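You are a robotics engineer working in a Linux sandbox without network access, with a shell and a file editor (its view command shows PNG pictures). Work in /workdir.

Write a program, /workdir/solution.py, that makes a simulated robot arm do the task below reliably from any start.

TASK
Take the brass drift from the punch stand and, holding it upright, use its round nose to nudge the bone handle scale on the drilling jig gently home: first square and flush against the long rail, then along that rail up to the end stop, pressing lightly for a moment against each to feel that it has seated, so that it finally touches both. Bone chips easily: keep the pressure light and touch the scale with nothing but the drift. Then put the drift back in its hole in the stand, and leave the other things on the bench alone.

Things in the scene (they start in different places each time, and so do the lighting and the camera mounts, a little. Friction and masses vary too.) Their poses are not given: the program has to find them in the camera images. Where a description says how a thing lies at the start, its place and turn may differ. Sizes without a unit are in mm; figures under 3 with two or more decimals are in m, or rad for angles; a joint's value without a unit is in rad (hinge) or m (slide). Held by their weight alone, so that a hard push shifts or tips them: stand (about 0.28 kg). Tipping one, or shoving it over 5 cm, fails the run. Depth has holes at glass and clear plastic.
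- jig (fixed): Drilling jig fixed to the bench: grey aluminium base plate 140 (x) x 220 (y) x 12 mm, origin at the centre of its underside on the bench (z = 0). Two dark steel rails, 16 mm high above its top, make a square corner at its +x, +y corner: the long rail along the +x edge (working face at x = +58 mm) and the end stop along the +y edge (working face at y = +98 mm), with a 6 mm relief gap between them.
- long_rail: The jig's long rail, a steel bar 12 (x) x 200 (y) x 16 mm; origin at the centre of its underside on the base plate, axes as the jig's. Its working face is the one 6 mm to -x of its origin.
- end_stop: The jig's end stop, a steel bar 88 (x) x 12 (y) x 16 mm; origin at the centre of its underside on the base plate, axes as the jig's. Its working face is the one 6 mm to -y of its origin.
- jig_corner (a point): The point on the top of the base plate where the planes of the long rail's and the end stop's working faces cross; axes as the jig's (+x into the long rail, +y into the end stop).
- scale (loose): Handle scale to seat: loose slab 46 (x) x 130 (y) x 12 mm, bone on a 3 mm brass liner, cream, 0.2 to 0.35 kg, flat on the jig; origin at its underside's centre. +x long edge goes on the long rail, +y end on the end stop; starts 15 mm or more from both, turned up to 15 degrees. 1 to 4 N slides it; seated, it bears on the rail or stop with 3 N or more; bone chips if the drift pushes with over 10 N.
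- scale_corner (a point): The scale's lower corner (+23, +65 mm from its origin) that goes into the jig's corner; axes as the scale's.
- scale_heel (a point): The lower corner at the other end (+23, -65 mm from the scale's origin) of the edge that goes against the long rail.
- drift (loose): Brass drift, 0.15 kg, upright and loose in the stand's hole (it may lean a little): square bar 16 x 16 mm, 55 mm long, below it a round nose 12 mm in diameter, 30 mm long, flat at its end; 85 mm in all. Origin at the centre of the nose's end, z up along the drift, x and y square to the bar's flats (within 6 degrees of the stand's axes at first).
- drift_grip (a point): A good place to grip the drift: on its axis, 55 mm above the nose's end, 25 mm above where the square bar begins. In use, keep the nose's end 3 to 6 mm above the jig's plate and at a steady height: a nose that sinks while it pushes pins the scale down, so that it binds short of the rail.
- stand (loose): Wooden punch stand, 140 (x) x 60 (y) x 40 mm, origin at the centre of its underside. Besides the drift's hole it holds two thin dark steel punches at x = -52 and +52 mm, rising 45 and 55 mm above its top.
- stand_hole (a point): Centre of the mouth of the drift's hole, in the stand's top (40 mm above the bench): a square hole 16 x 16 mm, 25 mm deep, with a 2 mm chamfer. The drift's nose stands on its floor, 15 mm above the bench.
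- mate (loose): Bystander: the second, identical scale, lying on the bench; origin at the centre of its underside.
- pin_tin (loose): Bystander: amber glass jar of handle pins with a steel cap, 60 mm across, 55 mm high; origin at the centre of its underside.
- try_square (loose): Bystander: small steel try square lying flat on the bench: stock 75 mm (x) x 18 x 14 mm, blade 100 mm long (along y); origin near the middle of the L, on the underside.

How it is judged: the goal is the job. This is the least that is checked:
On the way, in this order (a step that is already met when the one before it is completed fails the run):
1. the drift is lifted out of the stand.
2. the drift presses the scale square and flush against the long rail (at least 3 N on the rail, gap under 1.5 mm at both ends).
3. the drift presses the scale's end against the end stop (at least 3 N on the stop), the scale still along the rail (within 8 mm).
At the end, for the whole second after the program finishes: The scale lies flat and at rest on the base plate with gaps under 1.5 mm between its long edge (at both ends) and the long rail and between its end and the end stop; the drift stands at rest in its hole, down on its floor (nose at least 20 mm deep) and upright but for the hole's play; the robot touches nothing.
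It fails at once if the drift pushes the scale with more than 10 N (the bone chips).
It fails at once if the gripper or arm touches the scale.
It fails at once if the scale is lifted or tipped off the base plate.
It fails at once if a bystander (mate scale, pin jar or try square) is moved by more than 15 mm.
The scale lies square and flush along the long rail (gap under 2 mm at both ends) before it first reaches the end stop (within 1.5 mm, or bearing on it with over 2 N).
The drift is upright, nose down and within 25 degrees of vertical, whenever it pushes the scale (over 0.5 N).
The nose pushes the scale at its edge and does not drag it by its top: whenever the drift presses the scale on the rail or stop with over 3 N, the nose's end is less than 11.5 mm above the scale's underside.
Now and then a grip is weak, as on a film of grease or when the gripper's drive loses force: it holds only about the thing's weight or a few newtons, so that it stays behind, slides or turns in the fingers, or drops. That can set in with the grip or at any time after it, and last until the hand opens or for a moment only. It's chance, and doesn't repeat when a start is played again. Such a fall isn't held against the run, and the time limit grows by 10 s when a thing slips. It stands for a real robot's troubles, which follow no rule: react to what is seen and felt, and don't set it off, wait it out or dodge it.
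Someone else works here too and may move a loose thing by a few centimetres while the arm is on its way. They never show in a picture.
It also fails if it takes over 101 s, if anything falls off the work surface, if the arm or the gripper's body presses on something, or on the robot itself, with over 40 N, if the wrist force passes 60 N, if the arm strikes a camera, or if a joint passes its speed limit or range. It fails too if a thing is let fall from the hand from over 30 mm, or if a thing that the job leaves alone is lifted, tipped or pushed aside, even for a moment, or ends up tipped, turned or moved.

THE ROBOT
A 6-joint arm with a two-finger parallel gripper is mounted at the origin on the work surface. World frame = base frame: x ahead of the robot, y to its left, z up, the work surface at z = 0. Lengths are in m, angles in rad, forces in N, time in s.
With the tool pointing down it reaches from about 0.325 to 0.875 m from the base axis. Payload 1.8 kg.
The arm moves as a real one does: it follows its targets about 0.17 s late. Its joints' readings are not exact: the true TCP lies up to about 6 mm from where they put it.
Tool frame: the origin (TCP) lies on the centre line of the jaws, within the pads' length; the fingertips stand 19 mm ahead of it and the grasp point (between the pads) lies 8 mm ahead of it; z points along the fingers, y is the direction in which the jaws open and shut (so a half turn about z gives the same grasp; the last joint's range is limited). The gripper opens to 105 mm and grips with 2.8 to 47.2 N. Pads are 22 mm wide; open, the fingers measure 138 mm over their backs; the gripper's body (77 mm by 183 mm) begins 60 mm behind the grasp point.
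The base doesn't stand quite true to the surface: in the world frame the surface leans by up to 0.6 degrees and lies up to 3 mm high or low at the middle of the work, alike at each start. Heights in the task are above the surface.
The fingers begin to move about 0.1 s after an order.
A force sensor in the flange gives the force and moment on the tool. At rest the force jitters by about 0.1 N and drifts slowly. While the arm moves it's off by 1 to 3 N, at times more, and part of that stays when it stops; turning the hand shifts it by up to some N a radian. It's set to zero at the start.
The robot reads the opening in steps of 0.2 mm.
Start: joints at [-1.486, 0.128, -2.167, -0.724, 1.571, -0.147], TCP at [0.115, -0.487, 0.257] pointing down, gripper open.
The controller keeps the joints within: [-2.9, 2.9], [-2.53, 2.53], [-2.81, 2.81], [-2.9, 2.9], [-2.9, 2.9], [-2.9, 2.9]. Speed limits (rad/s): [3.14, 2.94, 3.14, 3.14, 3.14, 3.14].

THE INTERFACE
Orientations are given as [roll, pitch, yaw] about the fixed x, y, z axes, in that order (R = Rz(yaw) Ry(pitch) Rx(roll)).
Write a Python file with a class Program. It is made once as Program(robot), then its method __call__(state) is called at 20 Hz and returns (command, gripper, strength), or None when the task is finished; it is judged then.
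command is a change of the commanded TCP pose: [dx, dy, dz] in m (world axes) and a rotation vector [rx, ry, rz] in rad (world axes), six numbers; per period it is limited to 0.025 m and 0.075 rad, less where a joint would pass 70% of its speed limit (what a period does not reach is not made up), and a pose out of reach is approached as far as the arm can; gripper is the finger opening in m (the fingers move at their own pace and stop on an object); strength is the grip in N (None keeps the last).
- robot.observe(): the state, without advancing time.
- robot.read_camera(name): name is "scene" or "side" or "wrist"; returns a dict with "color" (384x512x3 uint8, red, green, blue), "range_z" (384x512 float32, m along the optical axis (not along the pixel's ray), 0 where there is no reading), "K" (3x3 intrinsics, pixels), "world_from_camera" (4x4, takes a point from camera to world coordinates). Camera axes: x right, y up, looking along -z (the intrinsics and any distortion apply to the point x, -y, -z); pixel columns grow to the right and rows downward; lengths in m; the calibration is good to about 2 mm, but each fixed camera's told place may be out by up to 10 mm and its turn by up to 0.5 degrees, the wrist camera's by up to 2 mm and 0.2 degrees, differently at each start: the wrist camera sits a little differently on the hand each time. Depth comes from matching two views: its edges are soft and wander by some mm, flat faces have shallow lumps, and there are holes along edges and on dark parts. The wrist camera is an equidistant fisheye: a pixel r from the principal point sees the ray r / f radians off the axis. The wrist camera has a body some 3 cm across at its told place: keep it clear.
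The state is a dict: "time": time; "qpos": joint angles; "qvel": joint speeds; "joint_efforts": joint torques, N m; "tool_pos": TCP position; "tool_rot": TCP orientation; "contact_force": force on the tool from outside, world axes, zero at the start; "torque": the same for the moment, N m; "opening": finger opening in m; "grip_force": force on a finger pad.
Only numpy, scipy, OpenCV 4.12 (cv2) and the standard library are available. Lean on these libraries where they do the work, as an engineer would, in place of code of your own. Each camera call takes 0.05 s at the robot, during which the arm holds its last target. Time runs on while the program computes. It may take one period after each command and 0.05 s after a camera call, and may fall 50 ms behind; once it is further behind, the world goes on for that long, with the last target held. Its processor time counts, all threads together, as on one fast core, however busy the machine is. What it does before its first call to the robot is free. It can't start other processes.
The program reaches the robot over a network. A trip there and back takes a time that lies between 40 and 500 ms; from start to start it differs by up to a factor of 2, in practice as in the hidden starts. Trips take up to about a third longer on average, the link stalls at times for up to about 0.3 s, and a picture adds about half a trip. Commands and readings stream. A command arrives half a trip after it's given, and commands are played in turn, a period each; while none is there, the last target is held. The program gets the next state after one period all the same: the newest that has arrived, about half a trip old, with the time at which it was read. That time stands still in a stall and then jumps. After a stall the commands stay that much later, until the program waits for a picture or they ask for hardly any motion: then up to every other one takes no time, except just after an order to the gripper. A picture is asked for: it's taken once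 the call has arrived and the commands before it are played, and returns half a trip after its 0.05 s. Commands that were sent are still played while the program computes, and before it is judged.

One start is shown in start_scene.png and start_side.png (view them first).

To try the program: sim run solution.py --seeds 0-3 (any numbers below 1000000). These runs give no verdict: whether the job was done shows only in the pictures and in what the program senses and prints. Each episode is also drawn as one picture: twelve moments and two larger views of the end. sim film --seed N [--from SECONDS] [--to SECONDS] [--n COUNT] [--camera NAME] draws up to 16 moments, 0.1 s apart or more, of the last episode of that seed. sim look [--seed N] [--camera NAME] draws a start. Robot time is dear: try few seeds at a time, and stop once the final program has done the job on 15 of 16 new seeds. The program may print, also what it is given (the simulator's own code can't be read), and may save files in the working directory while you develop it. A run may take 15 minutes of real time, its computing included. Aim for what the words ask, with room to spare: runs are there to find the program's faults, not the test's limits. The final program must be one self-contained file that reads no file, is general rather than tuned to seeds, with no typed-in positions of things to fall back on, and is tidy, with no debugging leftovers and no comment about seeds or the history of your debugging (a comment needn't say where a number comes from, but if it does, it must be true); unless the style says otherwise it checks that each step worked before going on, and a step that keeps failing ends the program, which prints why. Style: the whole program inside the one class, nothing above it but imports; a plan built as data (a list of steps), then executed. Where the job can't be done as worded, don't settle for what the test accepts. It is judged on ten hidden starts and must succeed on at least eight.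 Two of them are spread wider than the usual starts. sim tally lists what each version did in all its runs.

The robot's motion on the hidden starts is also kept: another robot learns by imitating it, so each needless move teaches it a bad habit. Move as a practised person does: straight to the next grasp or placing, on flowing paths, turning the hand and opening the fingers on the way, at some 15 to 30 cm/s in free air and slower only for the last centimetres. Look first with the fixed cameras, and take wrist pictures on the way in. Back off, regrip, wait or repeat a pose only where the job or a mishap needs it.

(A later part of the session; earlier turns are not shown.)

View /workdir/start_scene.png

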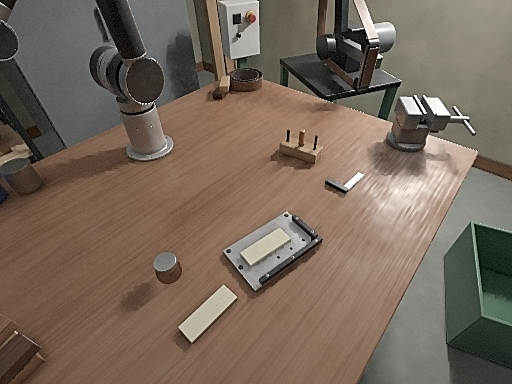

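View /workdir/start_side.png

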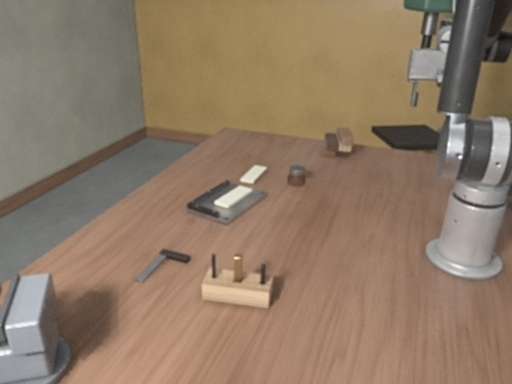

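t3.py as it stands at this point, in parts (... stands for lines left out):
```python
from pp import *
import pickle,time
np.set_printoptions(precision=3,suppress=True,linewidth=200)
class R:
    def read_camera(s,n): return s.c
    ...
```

```bash
cd /workdir; cat > off.py <<'E'
import pickle,cv2,numpy as np,importlib,sys,glob
import solution
np.set_printoptions(precision=4,suppress=True,linewidth=200)
def load(f):
    d=pickle.load(open(f,'rb'));p=solution.Program(None);p.note=lambda*a:0;p.depth_gain=d['gain'];p.camera_from_tool=d['cft'];p.jig=d['jig'];p.stand=d['stand'];return p,d
def ortho(p,v,pose,z,hx,hy,rects,r=.0003):
    g=np.dstack(np.mgrid[hx:-hx:-r,hy:-hy:-r]);im=np.nan_to_num(p.sample(v,v.color,pose[:2]+g@p.turn(pose[2]).T,z)).astype('u1')[:,:,::-1].copy()
    for x,y,a,b,yaw in rects:
        q=np.array([[a,b],[a,-b],[-a,-b],[-a,b]])@p.turn(yaw).T+(x,y)
        cv2.polylines(im,[np.round(np.c_[hy-q[:,1],hx-q[:,0]]/r).astype('i4')],True,(0,0,255))
    return im
E
python3 - <<'E'
from off import *
ims=[]
for f,k in(('22148105',4),('22148105',5),('22134858',5),('22134858',4)):
    p,d=load(f'data/r{f}.pkl');v=p.unpack(d['shots'][k][2],'wrist');p.find_scale(v);print(p.jig,p.scale)
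    ims.append(ortho(p,v,p.jig,.026,.085,.125,[(.064,.01,.006,.1,0),(.008,.104,.044,.006,0),(*p.scale[:2],.023,.065,p.scale[2])]))
cv2.imwrite('pics/a.png',np.vstack([np.hstack(ims[:2]),np.hstack(ims[2:])]))
p,d=load('data/r22135771.pkl')
for s,c,o in d['log']:
    if 3.3<s['time']<5.8: print(round(s['time'],2),s['tool_pos'],c,s['contact_force'].round(1),round(s['opening'],4),round(s['grip_force'],1))
E
```

View /workdir/pics/a.png

```text
[ 0.5529 -0.0122  0.1755] [ 0.033  -0.0108 -0.0323]
[ 0.5522 -0.0121  0.174 ] [ 0.0352 -0.011   0.0036]
[ 0.5358 -0.048  -0.205 ] [0.0348 0.0364 0.0017]
[ 0.5356 -0.0479 -0.2051] [ 0.035  -0.02    0.0008]
3.32 [ 0.5382 -0.3532  0.1319] [ 0.5404 -0.3562  0.0922] [-2.9  1.4  0.7] 0.05 0.0
3.38 [ 0.5392 -0.3541  0.126 ] [ 0.5404 -0.3562  0.0874] [-2.5  1.1  1.8] 0.05 0.0
3.42 [ 0.5399 -0.3546  0.119 ] [ 0.5404 -0.3562  0.0826] [-3.1  1.5  1.7] 0.05 0.0
3.48 [ 0.5401 -0.3548  0.111 ] [ 0.5404 -0.3562  0.0787] [-2.8  1.6 -0.2] 0.05 0.0
3.52 [ 0.54   -0.3547  0.1034] [ 0.5404 -0.3562  0.0758] [-2.7  1.7  0.2] 0.05 0.0
3.58 [ 0.5401 -0.3548  0.097 ] [ 0.5404 -0.3562  0.0743] [-3.4  2.4 -0.8] 0.05 0.0
3.62 [ 0.5403 -0.355   0.0921] [ 0.5404 -0.3562  0.0735] [-2.8  1.8 -0.5] 0.05 0.0
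3.67 [ 0.5407 -0.3553  0.088 ] [ 0.5404 -0.3562  0.0735] [-2.9  1.3 -0.2] 0.05 0.0
3.71 [ 0.5409 -0.3555  0.0855] [ 0.5404 -0.3562  0.0735] [-2.1  0.9  0.1] 0.05 0.0
3.77 [ 0.5411 -0.3557  0.0809] [ 0.5404 -0.3562  0.0735] [-2.5  1.3 -0.4] 0.05 0.0
3.83 [ 0.5411 -0.3557  0.0781] [ 0.5404 -0.3562  0.0735] [-2.6  1.6 -0.3] 0.05 0.0
3.87 [ 0.5411 -0.3557  0.0764] [ 0.5404 -0.3562  0.0735] [-2.9  1.7 -0.1] 0.05 0.0
3.92 [ 0.5412 -0.3557  0.0751] [ 0.5404 -0.3562  0.0735] [-3.4  1.2 -0. ] 0.05 0.0
3.98 [ 0.5413 -0.3558  0.0749] [ 0.5404 -0.3562  0.0735] [-2.5  1.3 -0.1] 0.05 0.0
4.02 [ 0.5415 -0.3559  0.075 ] [ 0.5404 -0.3562  0.0735] [-2.4  1.7  0.1] 0.0478 0.0
4.08 [ 0.5416 -0.356   0.0752] [ 0.5404 -0.3562  0.0735] [-2.7  1.5  0.3] 0.0396 0.0
4.12 [ 0.5416 -0.3561  0.0752] [ 0.5404 -0.3562  0.0735] [-2.8  1.4  0. ] 0.0324 0.0
4.17 [ 0.5416 -0.3561  0.0753] [ 0.5404 -0.3562  0.0735] [-2.7  1.5  0.2] 0.0231 0.0
4.22 [ 0.5417 -0.3561  0.0753] [ 0.5404 -0.3562  0.075 ] [-4.   1.2  0.3] 0.0157 45.0
4.27 [ 0.5416 -0.3561  0.0753] [ 0.5404 -0.3562  0.0771] [-2.8  1.6  0.4] 0.0157 45.0
4.33 [ 0.5417 -0.3561  0.0753] [ 0.5404 -0.3562  0.0814] [-2.8  1.6  0.2] 0.0157 45.0
4.38 [ 0.5417 -0.3561  0.0753] [ 0.5404 -0.3562  0.0875] [-2.8  1.3  0.4] 0.0157 45.0
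4.42 [ 0.5417 -0.3561  0.0753] [ 0.5404 -0.3562  0.0954] [-3.   1.5  0.1] 0.0157 45.0
4.47 [ 0.5417 -0.3561  0.0753] [ 0.5404 -0.3562  0.105 ] [-2.8  1.4  0.1] 0.0157 45.0
4.53 [ 0.5417 -0.3561  0.0753] [ 0.5404 -0.3562  0.1163] [-2.5  1.2 -0. ] 0.0157 45.0
4.58 [ 0.5414 -0.3559  0.0756] [ 0.5404 -0.3561  0.1285] [-2.5  1.5 -1.5] 0.0157 45.0
4.62 [ 0.5408 -0.3554  0.0768] [ 0.5403 -0.3545  0.1401] [-3.   1.6 -3.3] 0.0157 45.0
4.67 [ 0.5402 -0.3549  0.0809] [ 0.5401 -0.3505  0.1511] [-2.5  0.9 -3.5] 0.0157 45.0
4.72 [ 0.5401 -0.3548  0.0896] [ 0.5399 -0.3437  0.1606] [-1.7  1.  -1.9] 0.0157 45.0
4.77 [ 0.5399 -0.3547  0.0973] [ 0.5395 -0.3342  0.1674] [-2.7  2.3 -2.3] 0.0157 45.0
4.83 [ 0.5393 -0.3541  0.1091] [ 0.5391 -0.3231  0.1712] [-3.3  1.7 -2.6] 0.0157 45.0
4.87 [ 0.5389 -0.3537  0.1182] [ 0.5386 -0.3115  0.1728] [-3.4  1.5 -2.6] 0.0157 45.0
4.9 [ 0.5386 -0.3535  0.126 ] [ 0.5382 -0.2994  0.1729] [-3.1  0.6 -1.8] 0.0157 45.0
4.97 [ 0.5379 -0.3526  0.144 ] [ 0.5377 -0.286   0.1729] [-2.9  0.9 -1.2] 0.0157 45.0
5.02 [ 0.5387 -0.3508  0.1544] [ 0.5371 -0.272   0.1729] [-2.6 -0.1  0.3] 0.0157 45.0
5.08 [ 0.5394 -0.344   0.1656] [ 0.5366 -0.2581  0.1729] [-2.4  1.2  0.5] 0.0157 45.0
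5.12 [ 0.5393 -0.3365  0.1707] [ 0.5361 -0.2441  0.1729] [-2.7  1.  -0.1] 0.0157 45.0
5.15 [ 0.5391 -0.3295  0.1732] [ 0.5355 -0.2301  0.1729] [-2.  -0.5 -0.7] 0.0157 45.0
5.22 [ 0.5377 -0.3132  0.1745] [ 0.535  -0.2162  0.1729] [-2.5 -0.2 -0.4] 0.0157 45.0
5.27 [ 0.5364 -0.2998  0.1737] [ 0.5344 -0.2022  0.1729] [-2.1  1.1 -1. ] 0.0157 45.0
5.32 [ 0.5358 -0.2863  0.1735] [ 0.5339 -0.1882  0.1729] [-3.3  0.3 -1.9] 0.0157 45.0
5.38 [ 0.5355 -0.2704  0.1733] [ 0.5334 -0.1742  0.1729] [-2.4  0.1 -1.9] 0.0157 45.0
5.42 [ 0.5351 -0.2565  0.1734] [ 0.5328 -0.1603  0.1729] [-2.8  1.3 -1.7] 0.0157 45.0
5.47 [ 0.5348 -0.2426  0.1734] [ 0.5323 -0.1463  0.1729] [-2.5  1.9 -1.6] 0.0157 45.0
5.52 [ 0.5345 -0.2309  0.1735] [ 0.5318 -0.1323  0.1729] [-2.6  1.9 -0.2] 0.0157 45.0
5.58 [ 0.5341 -0.2146  0.1735] [ 0.5308 -0.1184  0.1729] [-2.6  1.5 -2.2] 0.0157 45.0
5.62 [ 0.5339 -0.203   0.1736] [ 0.5289 -0.1045  0.1729] [-2.7  1.  -1.7] 0.0157 45.0
5.67 [ 0.5335 -0.1866  0.1737] [ 0.5259 -0.0909  0.1729] [-2.6  0.7 -2.1] 0.0157 45.0
5.72 [ 0.5331 -0.1726  0.1737] [ 0.522  -0.0774  0.1729] [-3.5  1.6 -1.6] 0.0157 45.0
5.78 [ 0.5327 -0.1586  0.1737] [ 0.517  -0.0644  0.1729] [-3.7  1.4 -0.9] 0.0159 13.9
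```

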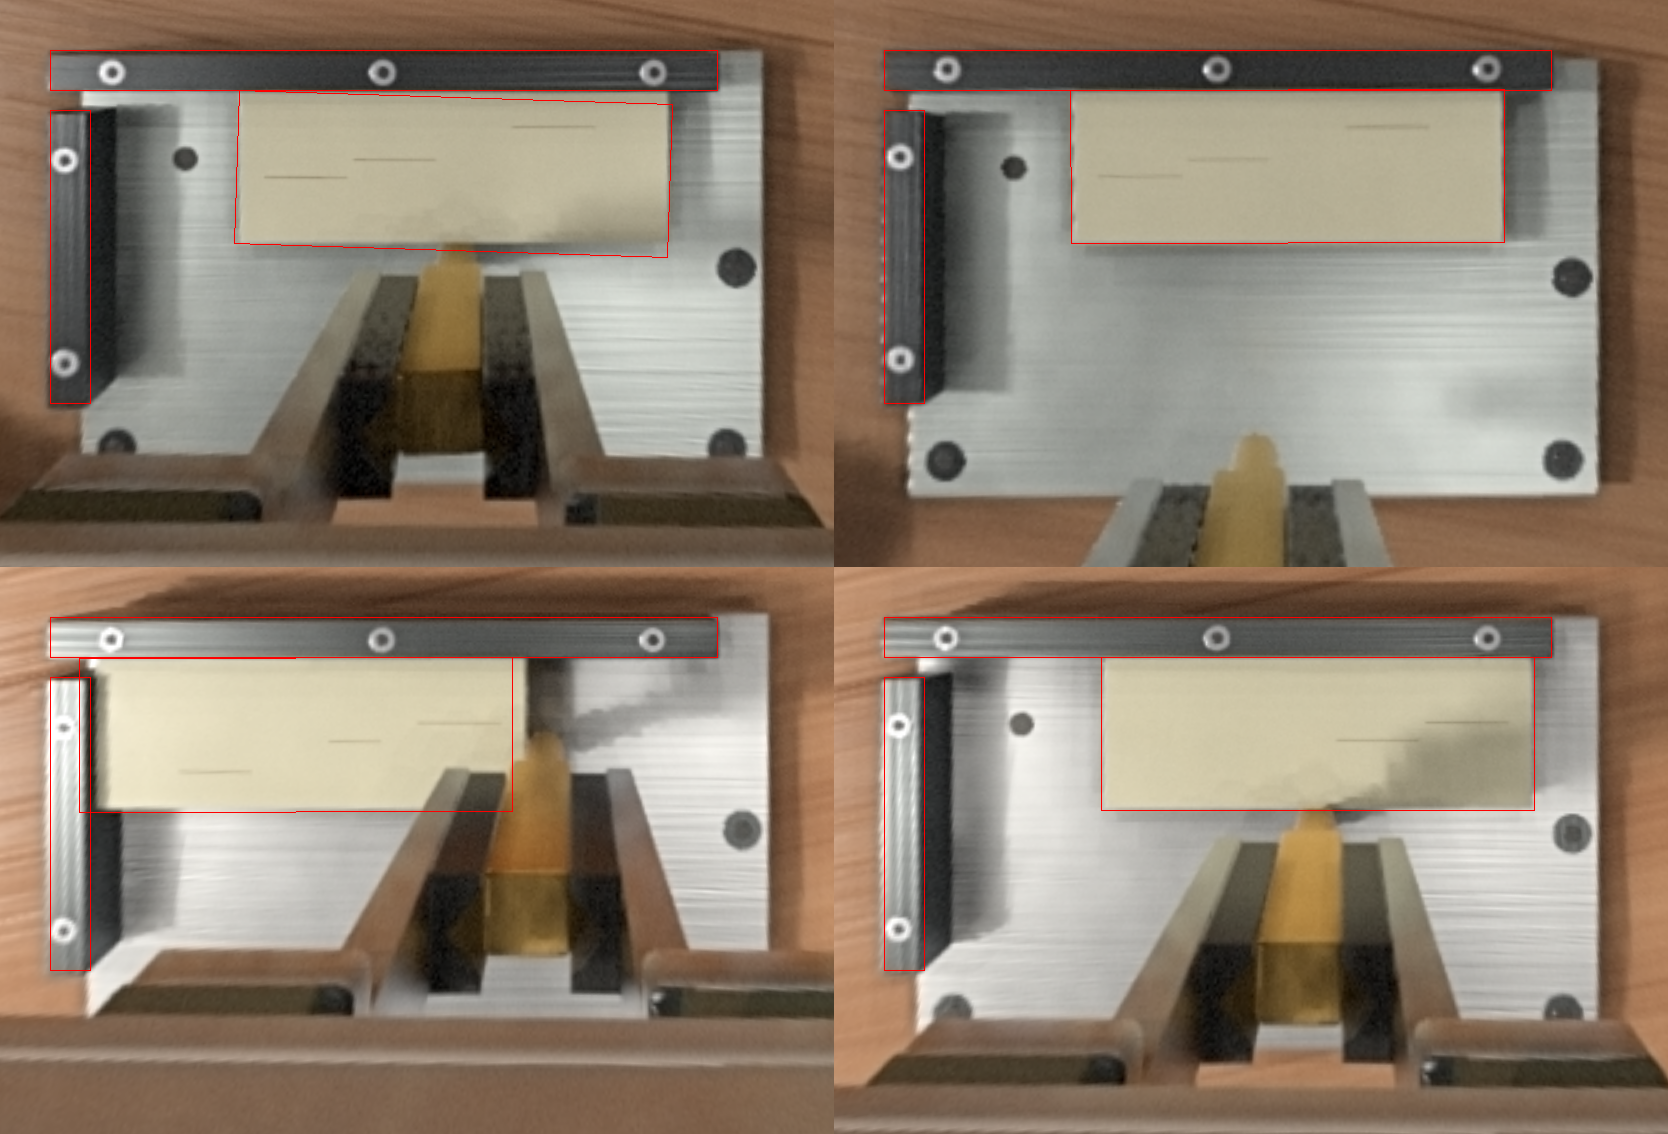

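```bash
cd /workdir; python3 - <<'E'
s=open('solution.py').read()
s=s.replace('''            slope = np.nan_to_num(np.linalg.norm(gaussian_filter1d(profile, 1.3, axis=1, order=1), axis=2))
            slope *= np.exp''','''            slope = np.nan_to_num(gaussian_filter1d(profile, 1.3, axis=1, order=1))
            if name == "scale":  # cream on grey: the fall in yellowness is not fooled by shadows or glare
                slope = np.maximum(slope @ (-1, -1, 2), 0)
            else:
                slope = np.linalg.norm(slope, axis=2)
            slope *= np.exp''')
s=s.replace("windows=(0.005, 0.003, 0.0015)","windows=(0.006, 0.004, 0.002, 0.0015)")
open('solution.py','w').write(s)
E
cat > t4.py <<'E'
from off import *
for f in sorted(glob.glob('data/r*.pkl')):
    p,d=load(f);print(f,'min grip',min([s['grip_force'] for s,c,o in d['log'] if o==0 and s['opening']<.0162][2:] or [0]))
    for n,t,c in d['shots'][3:]:
        e=c['world_from_camera']@p.camera_from_tool
        if n!='wrist' or np.linalg.norm(e[:2,3]-d['jig'][:2])>.1:continue
        p.jig=d['jig'];v=p.unpack(c,n);p.find_scale(v);print('  ',round(t,1),(p.jig-d['jig'])*1e3,p.scale*1e3,np.array(p.gaps())*1e3)
E
python3 t4.py | sed -E 's/([0-9]\.[0-9])[0-9]+/\1/g'; python3 - <<'E'
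from off import *
p,d=load('data/r22135771.pkl')
for s,c,o in d['log']:
    if 5.6<s['time']<6.8: print(round(s['time'],2),s['contact_force'].round(1),round(s['opening'],4),round(s['grip_force'],1))
E
```

```text
data/r22087022.pkl min grip 44.9
   7.0 [ 0.3  0.3 -2.6] [  -5.7   -1.1 -240.8 ] [56.9 34.1]
   12.1 [ 0.1 -0.2 -0.3] [35.0 -5.6  1.8] [ 0.0 38.6]
   18.7 [ 0.0  0.0 -0.0] [35.0 33.1  2.2] [ 0.0 -0.1]
data/r22088019.pkl min grip 44.9
   8.3 [0.1  0.0 0.9] [ -14.3   -9.8 -170.4] [60.7 42.8]
   15.2 [0.3 0.0 1.8] [ 34.5 -11.3  -0.3] [ 0.4 44.3]
   21.7 [-0.0 -0.0  0.0] [34.4 33.0   -3.5] [ 0.8 -0.0  ]
data/r22088428.pkl min grip 44.9
   8.0 [ 0.0  0.1 -0.2] [ -15.0  -11.3 -226.0] [65.2 44.3]
   13.8 [ 0.2 -0.0   0.4] [ 34.5 -14.6   0.9 ] [ 0.5 47.6]
   20.7 [-0.0  0.0 -0.0  ] [34.7 32.7  9.8] [0.8 0.2]
data/r22088898.pkl min grip 44.7
   8.2 [-0.3  0.1  0.8] [  1.7  -4.4 -85.0] [38.8  37.4]
   14.0 [-0.3 -0.0  1.3] [35.0 -4.9 -1.9] [ 0.0 37.9]
   19.9 [0.0 0.0 0.0] [34.4 32.6   3.8] [0.7 0.3 ]
data/r22134858.pkl min grip 44.9
   6.4 [ 0.1  0.4 -0.2] [-28.6 -19.4  -59.9 ] [67.5 52.4 ]
   12.7 [-0.1  0.0 -0.2] [ 35.1 -20.0   1.5 ] [-0.0 53.0]
   19.3 [ 0.0  0.0 -0.0] [34.8 32.5  1.7] [0.2 0.4]
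data/r22135771.pkl min grip 13.8
   7.1 [0.0 0.3 0.5] [-10.7   2.1 161.6] [56.5  30.8]
   14.3 [-0.1  0.0 -0.0 ] [35.2  2.9  0.5] [-0.1 30.0]
   20.6 [-0.0  0.0  0.0 ] [34.9 32.8  3.5 ] [0.2 0.1]
data/r22140028.pkl min grip 44.9
   7.9 [-0.1  0.0  3.3] [-17.1  -2.9 192.4 ] [64.9 35.9]
   14.4 [-0.0  0.0  1.9] [34.7  1.8 -0.5] [ 0.2 31.1]
   20.4 [ 0.0   -0.0  0.1] [34.7 32.5   9.1 ] [0.8 0.4 ]
data/r22148105.pkl min grip 44.8
   7.8 [-0.2  0.0 -1.6] [ -0.2 -11.4 -61.1] [39.2 44.4]
   13.5 [ 0.0  0.0 -0.5] [ 34.5 -10.9   1.2] [ 0.5 43.9]
   15.7 [-0.6  0.1 -2.2] [ 35.2 -11.1   1.8] [-0.1 44.1]
   20.4 [ 0.0  0.0  -0.3] [ 34.6 -11.0   1.6 ] [ 0.4 44.0]
   22.8 [-0.7  0.1 -2.7] [ 35.2 -11.0   0.4] [-0.2 44.0]
   27.9 [-0.0 -0.0   0.1] [ 34.7 -11.0   2.5] [ 0.4 44.0]
   30.1 [-0.6  0.1 -2.2] [ 35.2 -11.1   3.6] [-0.0 44.1]
   35.0 [ 0.0 -0.0  0.1] [ 34.6 -11.0   2.4] [ 0.5 44.0]
data/r22156310.pkl min grip 44.9
   7.2 [-0.3  0.1  1.6 ] [  -9.3  -15.7 -191.1] [57.1  48.7]
   12.7 [-0.6  0.2 -2.3] [ 35.6 -17.2   5.4] [-0.3   50.2]
   19.4 [ 0.0  0.0 -0.0] [34.7 32.5   6.2] [0.6 0.4 ]
data/r22159590.pkl min grip 44.9
   6.8 [ 0.1   0.3 -1.1] [ -13.4    3.7 -186.2] [60.9 29.2]
   12.7 [-0.3  0.0 -1.5] [35.2  0.6  3.2] [-0.0 32.3]
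   19.3 [ 0.0  0.0 -0.0] [34.8 33.1  2.0] [ 0.2 -0.1]
data/r22161561.pkl min grip 44.8
   6.6 [-0.1  0.1 -0.7] [ -14.7    4.3 -249.1] [66.4 28.6]
   12.6 [-0.1   0.0  1.8] [34.7  -2.3  0.0] [ 0.2 35.3]
   18.7 [-0.0  0.0   0.0] [34.5 32.9 -0.1] [0.4 0.0]
data/r22169397.pkl min grip 44.9
   6.3 [-0.1  0.4 -1.4] [ -4.5  -6.9 109.9] [46.7 39.9]
   12.6 [-0.2   0.1 -3.3] [34.9 -5.5   2.5 ] [ 0.1 38.5 ]
   19.2 [-0.0  0.0 -0.1] [34.5 32.5 -0.0] [0.4 0.4]
5.62 [-2.7  1.  -1.7] 0.0157 45.0
5.67 [-2.6  0.7 -2.1] 0.0157 45.0
5.72 [-3.5  1.6 -1.6] 0.0157 45.0
5.78 [-3.7  1.4 -0.9] 0.0159 13.9
5.83 [-3.7  0.3 -1.9] 0.0157 45.0
5.88 [-2.5  1.6 -0.6] 0.0157 45.0
5.92 [-2.6  0.7 -2.4] 0.0157 45.0
5.97 [-2.9  0.5 -1.6] 0.0157 45.0
6.02 [-2.2  0.9 -1.1] 0.0157 45.0
6.08 [-2.3  0.9 -1.9] 0.0157 45.0
6.12 [-2.6  1.4 -2.3] 0.0157 45.0
6.17 [-2.7  2.  -1.8] 0.0157 45.0
6.22 [-3.3  1.5 -1.2] 0.0157 45.0
6.28 [-3.   2.  -0.4] 0.0157 45.0
6.33 [-2.7  1.1 -1.2] 0.0157 45.0
6.38 [-2.8  1.2 -1.7] 0.0157 45.0
6.42 [-2.5  1.7 -1.2] 0.0157 45.0
6.47 [-3.   1.8 -0.5] 0.0157 45.0
6.52 [-3.3  1.3 -1. ] 0.0157 45.0
6.58 [-2.7  1.3 -1. ] 0.0157 45.0
6.62 [-2.1  1.1  0.5] 0.0157 45.0
6.67 [-3.2  1.9  0.1] 0.0157 45.0
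6.72 [-3.7  1.1 -0.9] 0.0157 45.0
6.77 [-3.   1.2 -0.9] 0.0157 45.0
```

```bash
cd /workdir; cp solution.py v1.py; python3 - <<'E'
s=open('v1.py').read()
def between(a,b): return s[s.index(a):s.index(b)]
head=s[:s.index("    # ------------------------------------------------------------------- steps")]
head=head.replace("OVER_JIG, OVER_ALL = 0.045, 0.110","OVER_JIG, LOOK_AT_JIG, OVER_ALL = 0.038, 0.065, 0.110").replace("FLUSH = 0.0011 ","FLUSH = 0.0013 ")
head=head.replace("""        self.held = None                         # the drift's pose in the hand, while it is held
""","""        self.held = None                         # the drift's pose in the hand, while it is held
        self.lost_at = None                      # where to look for the drift if it is not in the stand
        self.clutter = None                      # points of everything that stands on the bench
        self.seated = set()
""")
head=head.replace("""                index = names.index(mishap.resume or name)
""","""                if self.held is None:
                    index = min(index, names.index("take drift"))
                else:
                    index = names.index(mishap.resume or name)
""")
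steps='''    # ------------------------------------------------------------------- steps

    def survey(self):
        """Find the jig and the stand roughly, with a fixed camera."""
        tool = np.eye(4)
        tool[:3, :3], tool[:3, 3] = self.rotation.as_matrix(), self.position
        self.camera_from_tool = np.linalg.inv(self.robot.read_camera("wrist")["world_from_camera"]) @ tool
        middle, reach = np.array([0.53, 0.0]), (0.35, 0.6)
        for camera in ("scene", "side"):
            view = self.look(camera)
            self.jig, jig_seen = self.search(view, "jig", middle, reach, np.arange(-3.1, 3.1, 0.15), 0.008, 0.006)
            self.stand, stand_seen = self.search(view, "stand", middle, reach, np.arange(-1.5, 1.6, 0.15), 0.008, 0.007)
            self.bench, self.clutter = view.bench, self.things_in(view)
            if min(jig_seen, stand_seen) > 0.25:
                return
            yield from self.pause(1)
        raise self.Mishap("the fixed cameras don't show the jig and the stand")

    def take_drift(self):
        """Look at the drift from just above, and grip its bar across the flats."""
        if self.state["opening"] < 0.025:
            yield from self.open_hand(self.OPEN)
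        if self.lost_at is not None:
            yield from self.recover_drift()
            return
        self.opening = self.OPEN
        hover = self.place(self.stand, (0, 0), 0.140)
        yield from self.glide(self.swing(hover, hover[2]), self.pointing_down(self.stand[2]))
        view = yield from self.wrist_view()
        self.find_stand(view)
        top = self.drift_top(view)
        if self.depth_gain is None:  # the drift's known height calibrates the wrist camera's depth
            self.depth_gain = (self.HOLE_FLOOR + self.DRIFT_LENGTH) / np.median(view.height[top])
            view = self.unpack(view.shot, "wrist")
            self.find_stand(view)
        guess = np.r_[view.points[top].mean(axis=0)[:2], self.stand[2]]
        head = self.refine(view, "drift", guess, 0.004, (0.002, 0.0015, 0.001, 0.001))
        axis = np.r_[(head[:2] - self.stand[:2]) / 0.072, 1.0]  # a leaning drift pivots half way down the hole
        nose = self.place(head, (0, 0), self.HOLE_FLOOR + self.DRIFT_LENGTH) - self.DRIFT_LENGTH * axis
        yield from self.grip_standing(nose, axis, self.stand[2] + np.clip(head[2] - self.stand[2], -0.11, 0.11))

    def seat(self, side):
        """Push the scale against the long rail or the end stop, press, and check that it lies home."""
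        if side in self.seated:
            return
        if self.held.slipped:
            yield from self.regrip_on_plate()
        beside = self.scale is not None
        if not beside:
            yield from self.come_to_jig()
        (x, y, yaw), (half_x, half_y) = self.scale, self.SCALE_HALF
        room = self.NOSE_RADIUS + 0.007
        if side == "rail":
            start = np.array([x - (half_x + room) / np.cos(yaw), y])
            home = np.array([self.RAIL_X - 2 * half_x - self.NOSE_RADIUS, y])
            # A scale that lies close to the end stop is steered away from it a little.
            home[1] -= np.clip(y - 0.018, 0, 0.15 * (home[0] - start[0]))
        else:
            self.check_on_rail()
            # Pushing off centre, and slightly towards the rail, keeps both ends on the rail.
            start = np.array([x - 0.013, y - half_y - room - 0.002])
            home = start + (self.STOP_Y - 2 * half_y - self.NOSE_RADIUS - start[1]) * np.array([0.07, 1])

        if beside:  # round the scale's corner
            lane = x - half_x - room - 0.002
            route = [((lane, self.on_jig(self.nose())[1]), self.PUSH_HEIGHT + 0.001),
                     ((lane, start[1]), self.PUSH_HEIGHT), (start, self.PUSH_HEIGHT)]
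            speeds = [0.05, 0.15, self.NEAR]
        else:
            route, speeds = [(start, self.OVER_JIG), (start, self.PUSH_HEIGHT)], [0.15, 0.05]
        rotation = self.upright(self.jig[2])
        points = [self.hand_for(self.place(self.jig, *spot), rotation) for spot in route]
        yield from self.glide(points, rotation, speeds, blend=0.010, guard=8)

        # The fingers can't feel the drift turn between them, so the grip is looked at on the way.
        travel = np.linalg.norm(home - start) - 0.007
        glances = np.linspace(travel, 0, int(travel / 0.030) + 2)[1:-1] if side == "rail" else [np.inf] * beside
        direction = np.r_[self.turn(self.jig[2]) @ (home - start) / np.linalg.norm(home - start), 0]
        if self.recent[-1]["time"] < self.state["time"]:
            self.recent.append(self.state)
        zero = np.mean([state["torque"] for state in self.recent], axis=0)
        try:
            goal = self.hand_for(self.place(self.jig, home, self.PUSH_HEIGHT), rotation)
            firm = yield from self.push(goal, zero, list(glances))
            view = self.look("wrist")
            self.check_grip(view, loaded=True)
            self.find_scale(view)
            self.check_on_rail()
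            if side == "stop" and self.gaps()[1] > self.FLUSH:
                raise self.Mishap(f"the scale is {1000 * self.gaps()[1]:.1f} mm short of the stop")
            if not firm:
                raise self.Mishap("the pressure did not build up")
        except self.Mishap:
            yield from self.ease_off(direction, zero)
            raise
        self.seated.add(side)
        if side == "stop" or self.held.slipped:
            yield from self.ease_off(direction, zero)

    def put_back(self):
        """Carry the drift over the stand, line its nose up with the hole, set it down and let go."""
        if self.held.slipped and self.is_over_jig():
            yield from self.regrip_on_plate()
        rotation = self.upright(self.stand[2])
        yield from self.carry(self.place(self.stand, (0, 0), self.OVER_ALL), rotation)
        for _ in range(self.TRIES):
            view = yield from self.wrist_view()
            self.check_grip(view)
            self.find_stand(view)
            rotation = self.upright(self.stand[2])
            mouth = self.hand_for(self.place(self.stand, (0, 0), self.HOLE_MOUTH), rotation)
            off = self.position - mouth
            if np.linalg.norm(off[:2]) < 0.004 and 0.004 < off[2] < 0.020:
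                break
            yield from self.glide([mouth + (0, 0, 0.030), mouth + (0, 0, 0.012)], rotation, [0.2, self.NEAR], guard=12)
        else:
            raise self.Mishap("the nose does not line up with the hole")
        floor = mouth - (0, 0, self.HOLE_MOUTH - self.HOLE_FLOOR)
        yield from self.glide([mouth + (0, 0, 0.006), mouth - (0, 0, 0.004), floor + (0, 0, 0.004), floor],
                              rotation, [0.04, 0.03, 0.05, 0.02], guard=10)
        yield from self.open_hand(0.040)
        yield from self.glide([self.position + (0, 0, 0.065)], self.pointing_down(self.stand[2]), [0.2])
        view = yield from self.wrist_view()
        self.find_stand(view)
        self.drift_top(view)

    # ----------------------------------------------------------------- pushing

    def come_to_jig(self):
        """Carry the drift over the jig's open side, and look at the jig, the scale and the grip."""
        yield from self.carry(self.place(self.jig, (-0.050, 0), self.LOOK_AT_JIG), self.upright(self.jig[2]))
        view = yield from self.wrist_view()
        self.check_grip(view)
        if self.held.slipped:
            raise self.Mishap("the drift has slipped in the fingers")
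        self.find_scale(view)

    def pressure(self, direction, zero):
        """The nose's push along `direction`, from the wrist's moment, which is far quieter than its force."""
        moment = self.state["torque"] - zero
        lever = self.rotation.apply(self.held.nose + (0, 0, self.FLANGE_TO_TCP))[2]
        return np.dot((-moment[1], moment[0]), direction[:2]) / lever

    def push(self, goal, zero, glances):
        """Slide the scale until the TCP nears `goal`, then creep on until it bears firmly; True if it does.

        `glances` are the distances from `goal` at which the grip is checked.
        """
        direction = (goal - self.position) / np.linalg.norm(goal - self.position)
        friction, speed, firm, last_time = [0.0], 0.0, 0, None
        while firm < 6:
            self.check_held()
            left = (goal - self.position) @ direction
            if left < -0.0045:
                return False
            if self.grip_is_weak() or (glances and left < glances[0]):
                glances = glances[1:]
                self.check_grip(self.look("wrist"), loaded=True)
                if self.held.slipped:
                    raise self.Mishap("the drift has slipped in the fingers")
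            force = self.pressure(direction, zero)
            if left > 0.002:
                friction.append(force)
            wanted = np.clip(np.median(friction[-8:]) + 5.0, 5.5, 8.0)
            firm = firm + 1 if force > wanted - 0.7 else 0
            if force > 8.8:
                limit = -self.CREEP
            elif firm or (left < 0.004 and self.state["time"] == last_time):  # seated, or no fresh reading
                limit = 0.0
            elif left < 0.002 or force > 4.8:
                limit = min(0.0003 * (wanted - force), self.CREEP)
            else:
                limit = min(3.0 * (left - 0.0012), self.SLIDE)
            speed, last_time = min(limit, max(speed, 0) + 0.007), self.state["time"]
            yield self.step_to(self.position + direction * speed * self.PERIOD, self.rotation)
        return True

    def ease_off(self, direction, zero):
        """Draw the nose clear before it rises, so that it can't lift the scale by friction."""
        if self.held is None:
            return
        yield from self.glide([self.position - 0.008 * direction], speeds=[0.04])
        for _ in range(12):
            if self.pressure(direction, zero) < 1.0:
                break
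            yield self.step_to(self.position - 0.0003 * direction, self.rotation)

    def gaps(self):
        """The scale's wider gap to the long rail, and its gap to the end stop."""
        (x, y, yaw), (half_x, half_y) = self.scale, self.SCALE_HALF
        return self.RAIL_X - (x + half_x * np.cos(yaw) - half_y * abs(np.sin(yaw))), self.STOP_Y - y - half_y

    def check_on_rail(self):
        if self.gaps()[0] > self.FLUSH:
            self.seated.clear()
            raise self.Mishap(f"the scale is {1000 * self.gaps()[0]:.1f} mm off the rail", "seat on rail")

    # ---------------------------------------------------------------- gripping

    def grip_standing(self, nose, axis, yaw):
        grip = nose + axis * (self.GRIP_TO_NOSE - 0.008) + (0, 0, 0.008)
        yield from self.glide([grip + (0, 0, 0.035), grip], self.pointing_down(yaw), [self.FAST, self.NEAR], guard=12)
        yield from self.close_hand(nose, axis)

    def close_hand(self, nose, axis):
        """Grip the drift, whose nose's end and axis are given in the world."""
        yield from self.pause(2)
        for _ in range(self.TRIES):
            self.opening = 0.0
            for _ in range(20):
                yield from self.pause(1)
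                if self.state["opening"] < 0.011 or not self.grip_is_weak():
                    break
            if not 0.013 < self.state["opening"] < 0.022:
                raise self.Mishap("the fingers did not close on the drift's bar")
            if not self.grip_is_weak():
                break
            yield from self.open_hand(0.030)
        else:
            raise self.Mishap("the grip stays weak")
        nose, axis = self.rotation.inv().apply([nose - self.state["tool_pos"], -axis])
        pitch = np.arctan2(axis[0], axis[2])
        self.held = SimpleNamespace(nose=nose * (1, 0, 1), pitch=pitch, at_first=(nose[2], pitch), slipped=False)
        self.lost_at = None

    def open_hand(self, opening):
        yield from self.pause(3)
        self.opening, self.held = opening, None
        for _ in range(30):
            yield from self.pause(1)
            if self.state["opening"] > 0.023:
                return
        raise self.Mishap("the fingers did not open")

    def grip_is_weak(self):
        return self.state["grip_force"] < 0.6 * self.GRIP_FORCE

    def check_held(self):
        if self.held is not None and self.state["opening"] < 0.011:
            here = np.array(self.state["tool_pos"][:2])
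            self.held, self.lost_at = None, here if np.linalg.norm(here - self.stand[:2]) > 0.04 else None
            raise self.Mishap("the drift has left the fingers")

    def check_grip(self, view, loaded=False):
        """Measure how the drift sits in the hand. Under load it gives a little, which is not kept."""
        self.check_held()
        nose, pitch = self.inspect_drift(view)
        moved = abs(nose[2] - self.held.at_first[0]) > 0.0025 or abs(pitch - self.held.at_first[1]) > 0.08
        self.held.slipped = moved or self.grip_is_weak()
        if moved or not loaded:
            self.held.nose, self.held.pitch = nose, pitch

    # ----------------------------------------------------------------- mishaps

    def regrip_on_plate(self):
        """Stand a slipped drift on the nearest clear part of the jig's plate, and take it afresh."""
        view = self.look("wrist")
        self.check_grip(view)
        self.find_scale(view)
        spots = np.mgrid[-0.058:0.044:0.002, -0.100:0.084:0.002].reshape(2, -1).T
        from_scale = np.abs((spots - self.scale[:2]) @ self.turn(self.scale[2])) - self.SCALE_HALF
        spots = spots[from_scale.max(axis=1) > self.NOSE_RADIUS + 0.006]
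        spot = spots[np.argmin(np.linalg.norm(spots - self.on_jig(self.nose()), axis=1))]
        foot = self.place(self.jig, spot, self.PLATE)
        self.scale = None
        level = max(self.nose()[2], foot[2] + 0.004)
        for _ in range(self.TRIES):
            before = self.held.pitch
            rotation = self.upright(self.jig[2], ignore=0.0)
            yield from self.pivot(np.r_[foot[:2], level], rotation)
            level = foot[2] + 0.004
            yield from self.glide([self.hand_for(np.r_[foot[:2], level], rotation)], speeds=[0.06], guard=10)
            self.check_grip(self.look("wrist"))
            if abs(self.held.pitch - before) < 0.035:
                break
        yield from self.stand_and_regrip(foot, self.jig[2])

    def stand_and_regrip(self, foot, yaw):
        """Lower the upright drift until it stands at `foot`, open, square the hand to it and close again."""
        yield from self.glide([self.hand_for(foot + (0, 0, 0.003), self.rotation)], speeds=[0.06], guard=10)
        yield from self.pause(4)
        zero = np.mean([state["contact_force"][2] for state in self.recent[-3:]])
        for _ in range(22):
            if self.state["contact_force"][2] - zero > 2.5:
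                break
            yield self.step_to(self.position - (0, 0, 0.00025), self.rotation)
        self.lost_at = foot[:2]
        yield from self.open_hand(0.034)
        yield from self.glide([foot + (0, 0, self.GRIP_TO_NOSE)], self.pointing_down(yaw), [self.NEAR])
        yield from self.close_hand(foot, np.array([0.0, 0.0, 1.0]))

    def recover_drift(self):
        """Find a drift that was dropped or left behind, and take it again."""
        self.opening = 0.100
        for height in (0.22, 0.14):
            bearing = np.arctan2(self.lost_at[1], self.lost_at[0])
            above = self.place(np.r_[self.lost_at, bearing], (-0.045, 0), height)
            yield from self.glide(self.swing(above, above[2]), self.pointing_down(bearing), turn_after=0.05)
            view = yield from self.wrist_view()
            brass = self.brass_in(view, 150)
            if brass is None:
                brass = self.brass_in(self.look("scene"), 25)
                if brass is not None:
                    self.lost_at = np.median(brass[:, :2], axis=0)
                raise self.Mishap("the wrist camera doesn't show the drift")
            self.lost_at = np.median(brass[:, :2], axis=0)
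        self.bench = view.bench
        nose, frame = self.fit_drift(brass)
        axis = frame[:, 2]
        if np.abs(self.on_jig(nose)).max() < 0.17:  # it may have knocked the scale
            self.seated.clear()
        if axis[2] > 0.9:
            self.opening = 0.044
            flats = np.arctan2(frame[1, 0], frame[0, 0])
            in_stand = np.linalg.norm(nose[:2] - self.stand[:2]) < 0.07
            wanted = self.stand[2] if in_stand else bearing
            yield from self.grip_standing(nose, axis, wanted + (flats - wanted + np.pi / 4) % (np.pi / 2) - np.pi / 4)
        else:
            yield from self.raise_lying_drift(view, nose, axis, bearing)

    def raise_lying_drift(self, view, nose, axis, bearing):
        """Grip a lying drift with the hand aslant, swing it upright and stand it on a clear place."""
        things = self.things_in(view)
        along = np.clip((things - nose) @ axis, 0, self.DRIFT_LENGTH)
        things = things[np.linalg.norm(things - nose - along[:, None] * axis, axis=1) > 0.014]
        tail = (np.arctan2(axis[1], axis[0]) - bearing + np.pi) % (2 * np.pi) - np.pi
        sign = 1 if abs(tail) < np.pi / 2 else -1  # of the two equal grips, the one that turns the wrist less
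        heading = tail if sign > 0 else tail - np.pi * np.sign(tail)
        rotation = self.pointing_down(bearing + heading) * Rotation.from_rotvec([0, -sign * np.pi / 6, 0])
        for reach in (0.060, 0.050, 0.070, 0.042):
            # The lower corners of the pads come down beside the bar, just short of its underside.
            grip = nose + reach * axis + (0, 0, -0.005) - rotation.apply([-sign * 0.011, 0, 0.019])
            local = np.abs(rotation.inv().apply(things - grip) - (0, 0, -0.030))
            if (local < (0.014, 0.034, 0.051)).all(axis=1).sum() < 5:
                break
        else:
            raise self.Mishap("there is no room for the fingers beside the fallen drift")
        foot, yaw = self.clear_place(np.vstack([things, self.clutter]), nose, heading, sign)

        self.opening = 0.030
        back = rotation.apply([0, 0, -1])
        yield from self.glide([grip + 0.090 * back, grip + 0.020 * back, grip], rotation, [0.2, self.NEAR, 0.03], guard=12)
        yield from self.close_hand(nose, axis)
        high = foot + (0, 0, 0.170)
        yield from self.glide([np.r_[self.position[:2], high[2]], high], self.pointing_down(yaw), turn_after=0.06)
        rotation = self.upright(yaw, ignore=0.0)
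        yield from self.glide([self.hand_for(foot + (0, 0, 0.040), rotation)], rotation)
        yield from self.stand_and_regrip(foot, yaw)

    def clear_place(self, things, near, heading, sign):
        """A bare place on the bench, and a yaw, where the hand has room to lean far over to one side."""
        options = []
        for xy in near[:2] + np.mgrid[-0.2:0.21:0.04, -0.2:0.21:0.04].reshape(2, -1).T:
            if not 0.42 < np.linalg.norm(xy) < 0.65 or xy[0] < 0.3:
                continue
            if (np.linalg.norm(things[:, :2] - xy, axis=1) < 0.045).sum() > 2:
                continue
            tall = things[things[:, 2] - self.bench[2] > 0.036, :2] - xy
            for side in (-np.pi / 2, np.pi / 2):
                yaw = np.arctan2(xy[1], xy[0]) + side
                x, y = (tall @ self.turn(yaw)).T
                blocked = (np.abs(-sign * x - 0.10) < 0.18) & (np.abs(y) < 0.125)
                if blocked.sum() <= 2 and abs(side - heading) < 2.6:
                    options.append((np.linalg.norm(xy - near[:2]) + 0.03 * abs(side - heading), *xy, yaw))
        if not options:
            raise self.Mishap("there is no clear place to stand the drift up")
        pose = np.array(min(options)[1:])
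        return self.place(pose, (0, 0), 0.0), pose[2]

    # ------------------------------------------------------------------ places

    def place(self, pose, xy, height):
        """World point for a point in a thing's frame."""
        xy = pose[:2] + self.turn(pose[2]) @ xy
        return np.r_[xy, xy @ self.bench[:2] + self.bench[2] + height]

    def on_jig(self, point):
        return (point[:2] - self.jig[:2]) @ self.turn(self.jig[2])

    def nose(self):
        return self.position + self.rotation.apply(self.held.nose)

    def is_over_jig(self):
        return bool((np.abs(self.on_jig(self.nose())) < (0.08, 0.12)).all())

    def hand_for(self, nose, rotation):
        """TCP position that puts the nose's end at `nose`."""
        return nose - rotation.apply(self.held.nose)

    def upright(self, yaw, ignore=0.05):
        """Hand orientation that holds the drift upright; a lean under `ignore` is left as it is."""
        pitch = self.held.pitch if abs(self.held.pitch) > ignore else 0.0
        return self.pointing_down(yaw) * Rotation.from_rotvec([0, -pitch, 0])

    @staticmethod
    def pointing_down(yaw):
        return Rotation.from_euler("xyz", [np.pi, 0, yaw])

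    @staticmethod
    def turn(yaw):
        return np.array([[np.cos(yaw), -np.sin(yaw)], [np.sin(yaw), np.cos(yaw)]])

'''
steps=steps.replace('''        if self.recent[-1]["time"] < self.state["time"]:
            self.recent.append(self.state)
''','')
mov=between("    # ------------------------------------------------------------------- moving","    # ------------------------------------------------------------------ seeing")
mov=mov.replace("------------------------------------------------------------------- moving","------------------------------------------------------------------ moving")
a=mov.index("    def carry");b=mov.index("    def glide")
mov=mov[:a]+'''    def carry(self, nose, rotation):
        """Take the nose's end to `nose`, over whatever stands in between."""
        goal = self.hand_for(nose, rotation)
        clear = self.hand_for(self.place(self.jig, (0, 0), self.OVER_JIG if self.is_over_jig() else self.OVER_ALL), rotation)
        yield from self.glide(self.swing(goal, max(clear[2], goal[2])), rotation, blend=0.05, turn_after=0.035)

    def pivot(self, nose, rotation):
        """Turn the hand about the nose's end, while that moves straight to `nose`."""
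        start, first = self.nose(), self.rotation
        turn = (rotation * first.inv()).as_rotvec()
        count = int(max(np.linalg.norm(turn) / 0.5, np.linalg.norm(nose - start) / 0.04) / self.PERIOD) + 1
        for share in (1 - np.cos(np.linspace(0, np.pi, count + 1)[1:])) / 2:
            self.check_held()
            now = Rotation.from_rotvec(turn * share) * first
            yield self.step_to(self.hand_for(start + (nose - start) * share, now), now)

'''+mov[b:]
mov=mov.replace("""        if distance < 0.03:
            return [goal]
""","""        if distance < 0.005:
            return [goal]
""")
see=s[s.index("    # ------------------------------------------------------------------ seeing"):s.index("    @staticmethod\n    def turn")]
see+='''    def find_stand(self, view):
        self.stand = self.locate(view, "stand", self.stand, 0.08, 0.6, 0.25)

    def find_scale(self, view):
        """Measure the jig, and the scale in the jig's frame."""
        self.jig = self.locate(view, "jig", self.jig, 0.03, 0.2, 0.25)
        scale = self.locate(view, "scale", self.jig, 0.06, 0.5, 0.5)
        self.scale = np.r_[self.on_jig(scale), scale[2] - self.jig[2]]

    def drift_top(self, view):
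        """The pixels of the drift's top face; it must stand down on the hole's floor."""
        over_hole = np.linalg.norm(view.points[..., :2] - self.stand[:2], axis=2) < 0.022
        top = over_hole & (np.abs(view.height - self.HOLE_FLOOR - self.DRIFT_LENGTH) < 0.0035)
        if top.sum() < 200:
            self.lost_at = self.stand[:2]
            raise self.Mishap("the drift is not down in its hole")
        return top

    @staticmethod
    def things_in(view):
        """A thinned-out cloud of what stands on the bench."""
        height = view.height[::2, ::2]
        return view.points[::2, ::2][(height > 0.009) & (height < 0.115)]

    def brass_in(self, view, least):
        """The points of the largest brass-coloured thing near where the drift was lost, if it has `least`."""
        red, green, blue = view.color.transpose(2, 0, 1)
        near = np.linalg.norm(view.points[..., :2] - self.lost_at, axis=2) < 0.3
        mask = near & (green - blue > 0.31 * red + 2) & (view.height > 0.004) & (view.height < 0.135)
        joined = cv2.morphologyEx(mask.astype(np.uint8), cv2.MORPH_CLOSE, np.ones((5, 5), np.uint8))
        labels = cv2.connectedComponents(joined)[1]
        sizes = np.bincount(labels[mask], minlength=1)
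        return view.points[mask & (labels == sizes.argmax())] if sizes.max() >= least else None

    def fit_drift(self, points):
        """Fit the drift's shape to its points: the nose's end, and the drift's axes as a matrix."""
        points = points[::len(points) // 500 + 1].astype(float)
        middle = points.mean(axis=0)
        lengthwise = np.linalg.svd(points - middle, full_matrices=False)[2][0]

        def misfit(change, origin, frame):
            x, y, z = (Rotation.from_rotvec(change[3:] / 40) * frame).inv().apply(points - origin - change[:3] / 1000).T
            bar = np.maximum(np.maximum(np.abs(x), np.abs(y)) - 0.008, np.abs(z - 0.015) - 0.0275)
            nose = np.maximum(np.hypot(x, y) - self.NOSE_RADIUS, np.abs(z + 0.020) - 0.0225)
            return 1000 * np.minimum(bar, nose)

        if abs(lengthwise[2]) > 0.7:
            head = points[points[:, 2] > np.percentile(points[:, 2], 97) - 0.003].mean(axis=0)
            starts = [(head - (0, 0, self.DRIFT_LENGTH / 2), Rotation.from_euler("z", yaw)) for yaw in (-0.5, 0, 0.5)]
        else:
            ends = np.percentile((points - middle) @ lengthwise, (1, 99))
            origin = middle + ends.mean() * lengthwise - (0, 0, 0.006)
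            starts = [(origin, Rotation.align_vectors([way * lengthwise, (0, 0, 1)], [(0, 0, 1), (1, 0, 0)],
                                                      weights=(np.inf, 1))[0]) for way in (-1, 1)]
        fit, origin, frame = min(((least_squares(misfit, np.zeros(6), args=start, loss="cauchy", max_nfev=40), *start)
                                  for start in starts), key=lambda result: result[0].cost)
        frame = (Rotation.from_rotvec(fit.x[3:] / 40) * frame).as_matrix()
        return origin + fit.x[:3] / 1000 - frame[:, 2] * self.DRIFT_LENGTH / 2, frame
'''
hand=s[s.index("\n    def inspect_drift"):]
hand=hand.replace("its nose's end and its axis in the tool frame. None if it isn't there.","its nose's end in the tool frame, and its pitch about the jaws' axis.")
hand=hand.replace("            return None\n","            raise self.Mishap(\"the drift doesn't show between the fingers\")\n")
open('solution.py','w').write(head+steps+mov+see+hand)
E
python3 - <<'E'
s=open('/workdir/dev.txt').read()
s=s.replace("    def __call__",'''    def inspect_drift(s,v):
        r=super().inspect_drift(v); s.note('hand',r[0]*1e3,r[1],s.held.at_first[0],s.state['grip_force']) if s.V or abs(r[0][2]-s.held.at_first[0])>.0015 or abs(r[1])>.05 else 0; return r
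    V=0
    def find_scale(s,v):
        super().find_scale(v); n=(v.pose@s.camera_from_tool@np.r_[s.held.nose,1])[:3]
        s.note('scale',s.scale*1e3,'gaps',np.array(s.gaps())*1e3,'nose h',(n[2]-n[:2]@s.bench[:2]-s.bench[2])*1e3-12)
    def find_stand(s,v):
        o=s.stand; super().find_stand(v)
        if s.V or np.linalg.norm(o[:2]-s.stand[:2])>.014: s.note('stand moved',(s.stand-o)*1e3)
    def fit_drift(s,p):
        r=super().fit_drift(p); s.note('fit',len(p),r[0],r[1][:,2],r[1][:,0]); return r
    def push(s,goal,zero,g):
        d=(goal-s.position)/np.linalg.norm(goal-s.position);F=[]
        gen=super().push(goal,zero,g)
        while True:
            try: c=next(gen)
            except StopIteration as e:
                s.note('press',e.value,'left',(goal-s.position)@d*1e3,'F',F[-1],'max',max(F),'fric',np.median(F[:len(F)//3])); return e.value
            F.append(s.pressure(d,zero)); yield c
    def tamper(s,st): return st
    def __call__''').replace("try: r=super().__call__(st)","try: r=super().__call__(s.tamper(st))").replace("precision=4","precision=3")
s=s.replace("def observe(_): return robot.observe()","def observe(_): return s.tamper(robot.observe())")
s=s.replace("        if r is None or","        w=s.held is not None and st['grip_force']<25\n        if w and not getattr(s,'w',0): s.note('WEAK',st['grip_force'])\n        s.w=w\n        if r is None or")
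open('/workdir/dev.txt','w').write(s)
E
cat > grease.txt <<'E'
    V=1
    mode=None;t0=None;over=False
    def tamper(s,st):
        if s.GRIP_FORCE!=45: pass
        st=dict(st)
        if s.mode=='on' or getattr(s,'fake',0)>st['time']: st['grip_force']=45. if st['opening']<.022 else 0.
        return st
_Q=Program
class Program(_Q):
    def __call__(s,st):
        r=super().__call__(st)
        if r is None: return r
        if s.mode is None and s.held is not None and s.scale is not None:
            s.mode='on'; s.note('GREASE')
        if s.mode=='on' and s.opening>0: s.mode='done'
        return r[0],r[1],(2.8 if s.mode=='on' else r[2])
E
sh go.sh 8 ; sh go.sh 15-16 grease.txt
```

```text
seed 8: ran (28.97 s, 0.29 s of it while the program computed)
  peaks (forces smoothed over 0.04 s; joint_speed as a share of its limit): {'wrist_N': 5.77, 'joint_speed': 0.33}
  printed:
      4.3 stand moved [-17.008   6.664 -41.598]
      7.7 scale [ -0.236 -11.237 -62.07 ] gaps [39.313 44.237] nose h 55.3891
      13.4 press True left -0.6002 F 5.3595 max 5.3794 fric 0.325
      13.7 hand [-3.562 -0.6   64.006] -0.0503 0.0647 44.9497
      13.7 scale [ 34.68  -10.961   1.583] gaps [ 0.423 43.961] nose h 4.6302
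      21.1 press True left -1.9055 F 5.5547 max 5.6902 fric 0.2333
      21.3 scale [34.55  32.938  2.001] gaps [0.58  0.062] nose h 5.0792
    Done: the scale is seated and the drift is back in the stand.
    saved data/r22452130.pkl
seed 8 drawn, picture: /workdir/pics/film_30_8.png
1 run
seed 15: ran (41.85 s, 0.71 s of it while the program computed)
  peaks (forces smoothed over 0.04 s; joint_speed as a share of its limit): {'wrist_N': 7.15, 'joint_speed': 0.36}
  printed:
      3.2 stand moved [ -4.18    5.099 -19.584]
      3.2 stand moved [ 0.007  0.072 -0.23 ]
      6.9 hand [-1.361 -1.8   64.272] -0.0016 0.0647 44.9546
      6.9 scale [-23.745 -18.423 -98.968] gaps [65.28  51.423] nose h 60.4206
      6.9 GREASE
      7.1 WEAK 2.8005
      9.7 hand [-1.806 -1.4   64.322] -0.0118 0.0647 45.0
      15.8 press False left -4.5391 F 0.663 max 0.663 fric 0.3516
      16.1 hand [-7.028 -1.4   64.18 ] -0.0959 0.0647 45.0
      16.1 scale [ 34.729 -19.243   0.46 ] gaps [ 0.301 52.243] nose h 4.671
    16.5 s, seat on rail: the pressure did not build up
      17.4 hand [-6.702 -1.2   64.23 ] -0.0927 0.0647 45.0
      17.4 scale [ 34.81  -19.33   -0.656] gaps [ 0.233 52.33 ] nose h 4.446
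      18.0 hand [-6.843 -1.4   64.255] -0.0943 0.0647 45.0
      21.7 hand [ 2.11  -1.6   60.011] -0.0078 0.0603 44.9919
      21.7 scale [ 35.067 -19.405   0.434] gaps [-0.039 52.405] nose h 56.9039
      26.4 press True left -1.3752 F 5.8255 max 5.8255 fric 0.1681
      26.6 hand [ 2.375 -1.6   60.06 ] -0.0053 0.0603 44.9921
      26.6 scale [ 34.889 -19.245   0.947] gaps [ 0.172 52.245] nose h 4.1743
      28.2 hand [ 2.707 -1.6   60.063] 0.0001 0.0603 44.9919
      33.6 press True left -1.228 F 5.9408 max 5.9408 fric 0.1527
      33.9 hand [ 2.007 -1.6   60.046] -0.0118 0.0603 45.0322
      33.9 scale [34.591 32.36   7.537] gaps [0.899 0.64 ] nose h 4.8954
      36.9 hand [ 2.719 -1.6   60.066] 0.0014 0.0603 44.9919
      36.9 stand moved [-2.929  1.755  2.373]
      37.8 hand [ 2.587 -1.6   60.136] -0.0016 0.0603 44.992
      37.8 stand moved [ 0.864  0.8   -3.77 ]
      40.4 stand moved [ 0.148  0.055 -3.304]
    Done: the scale is seated and the drift is back in the stand.
    saved data/r22481852.pkl
seed 16: ran (41.08 s, 0.68 s of it while the program computed)
  peaks (forces smoothed over 0.04 s; joint_speed as a share of its limit): {'wrist_N': 6.91, 'joint_speed': 0.31}
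  printed:
      3.4 stand moved [-8.798 -4.832  9.66 ]
      3.4 stand moved [-0.063  0.018 -0.136]
      6.6 hand [-0.981  0.    64.136] -0.0012 0.0646 44.9588
      6.6 scale [ -16.531  -21.225 -235.796] gaps [67.352 54.225] nose h 54.8238
      6.6 GREASE
      6.9 WEAK 2.7993
      9.2 hand [-0.649  0.    64.117] 0.003 0.0646 45.0
      15.2 press False left -4.5539 F 0.5747 max 0.6537 fric 0.3094
      15.5 hand [-5.837  0.    64.244] -0.083 0.0646 45.0
      15.5 scale [ 35.556 -25.526   6.394] gaps [-0.14  58.526] nose h 4.6613
    15.9 s, seat on rail: the pressure did not build up
      16.7 hand [-6.72   0.    64.169] -0.0974 0.0646 45.0
      16.7 scale [ 35.092 -25.619   1.307] gaps [-0.007 58.619] nose h 4.4496
      17.3 hand [-5.698  0.    64.364] -0.0815 0.0646 45.0
      21.0 hand [ 3.153 -0.2   58.605] 0.0041 0.0595 44.9996
      21.0 scale [ 34.859 -25.76   -2.627] gaps [ 0.311 58.76 ] nose h 58.6439
      25.6 press True left -1.2895 F 5.7313 max 5.7444 fric 0.1497
      25.8 hand [ 2.669  0.    58.626] -0.0053 0.0595 45.0009
      25.8 scale [ 35.056 -25.57    3.042] gaps [ 0.141 58.57 ] nose h 4.2248
      27.3 hand [ 2.752  0.2   58.548] -0.0036 0.0595 44.9995
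      33.4 press True left -1.6903 F 5.6986 max 5.6986 fric 0.2006
      33.6 hand [ 2.721 -0.2   58.581] -0.0019 0.0595 45.0376
      33.6 scale [34.592 32.99   2.025] gaps [0.54 0.01] nose h 5.1149
      36.1 hand [ 2.851 -0.2   58.62 ] -0.0024 0.0595 44.9996
      36.1 stand moved [-2.926 -0.463  2.68 ]
      37.0 hand [ 3.396 -0.2   58.561] 0.0064 0.0595 44.9997
      37.0 stand moved [ 0.545  0.076 -1.279]
      39.7 stand moved [ 0.019  0.012 -0.703]
    Done: the scale is seated and the drift is back in the stand.
    saved data/r22475964.pkl
seed 15 drawn, picture: /workdir/pics/film_32_15.png
seed 16 drawn, picture: /workdir/pics/film_32_16.png
2 run
```

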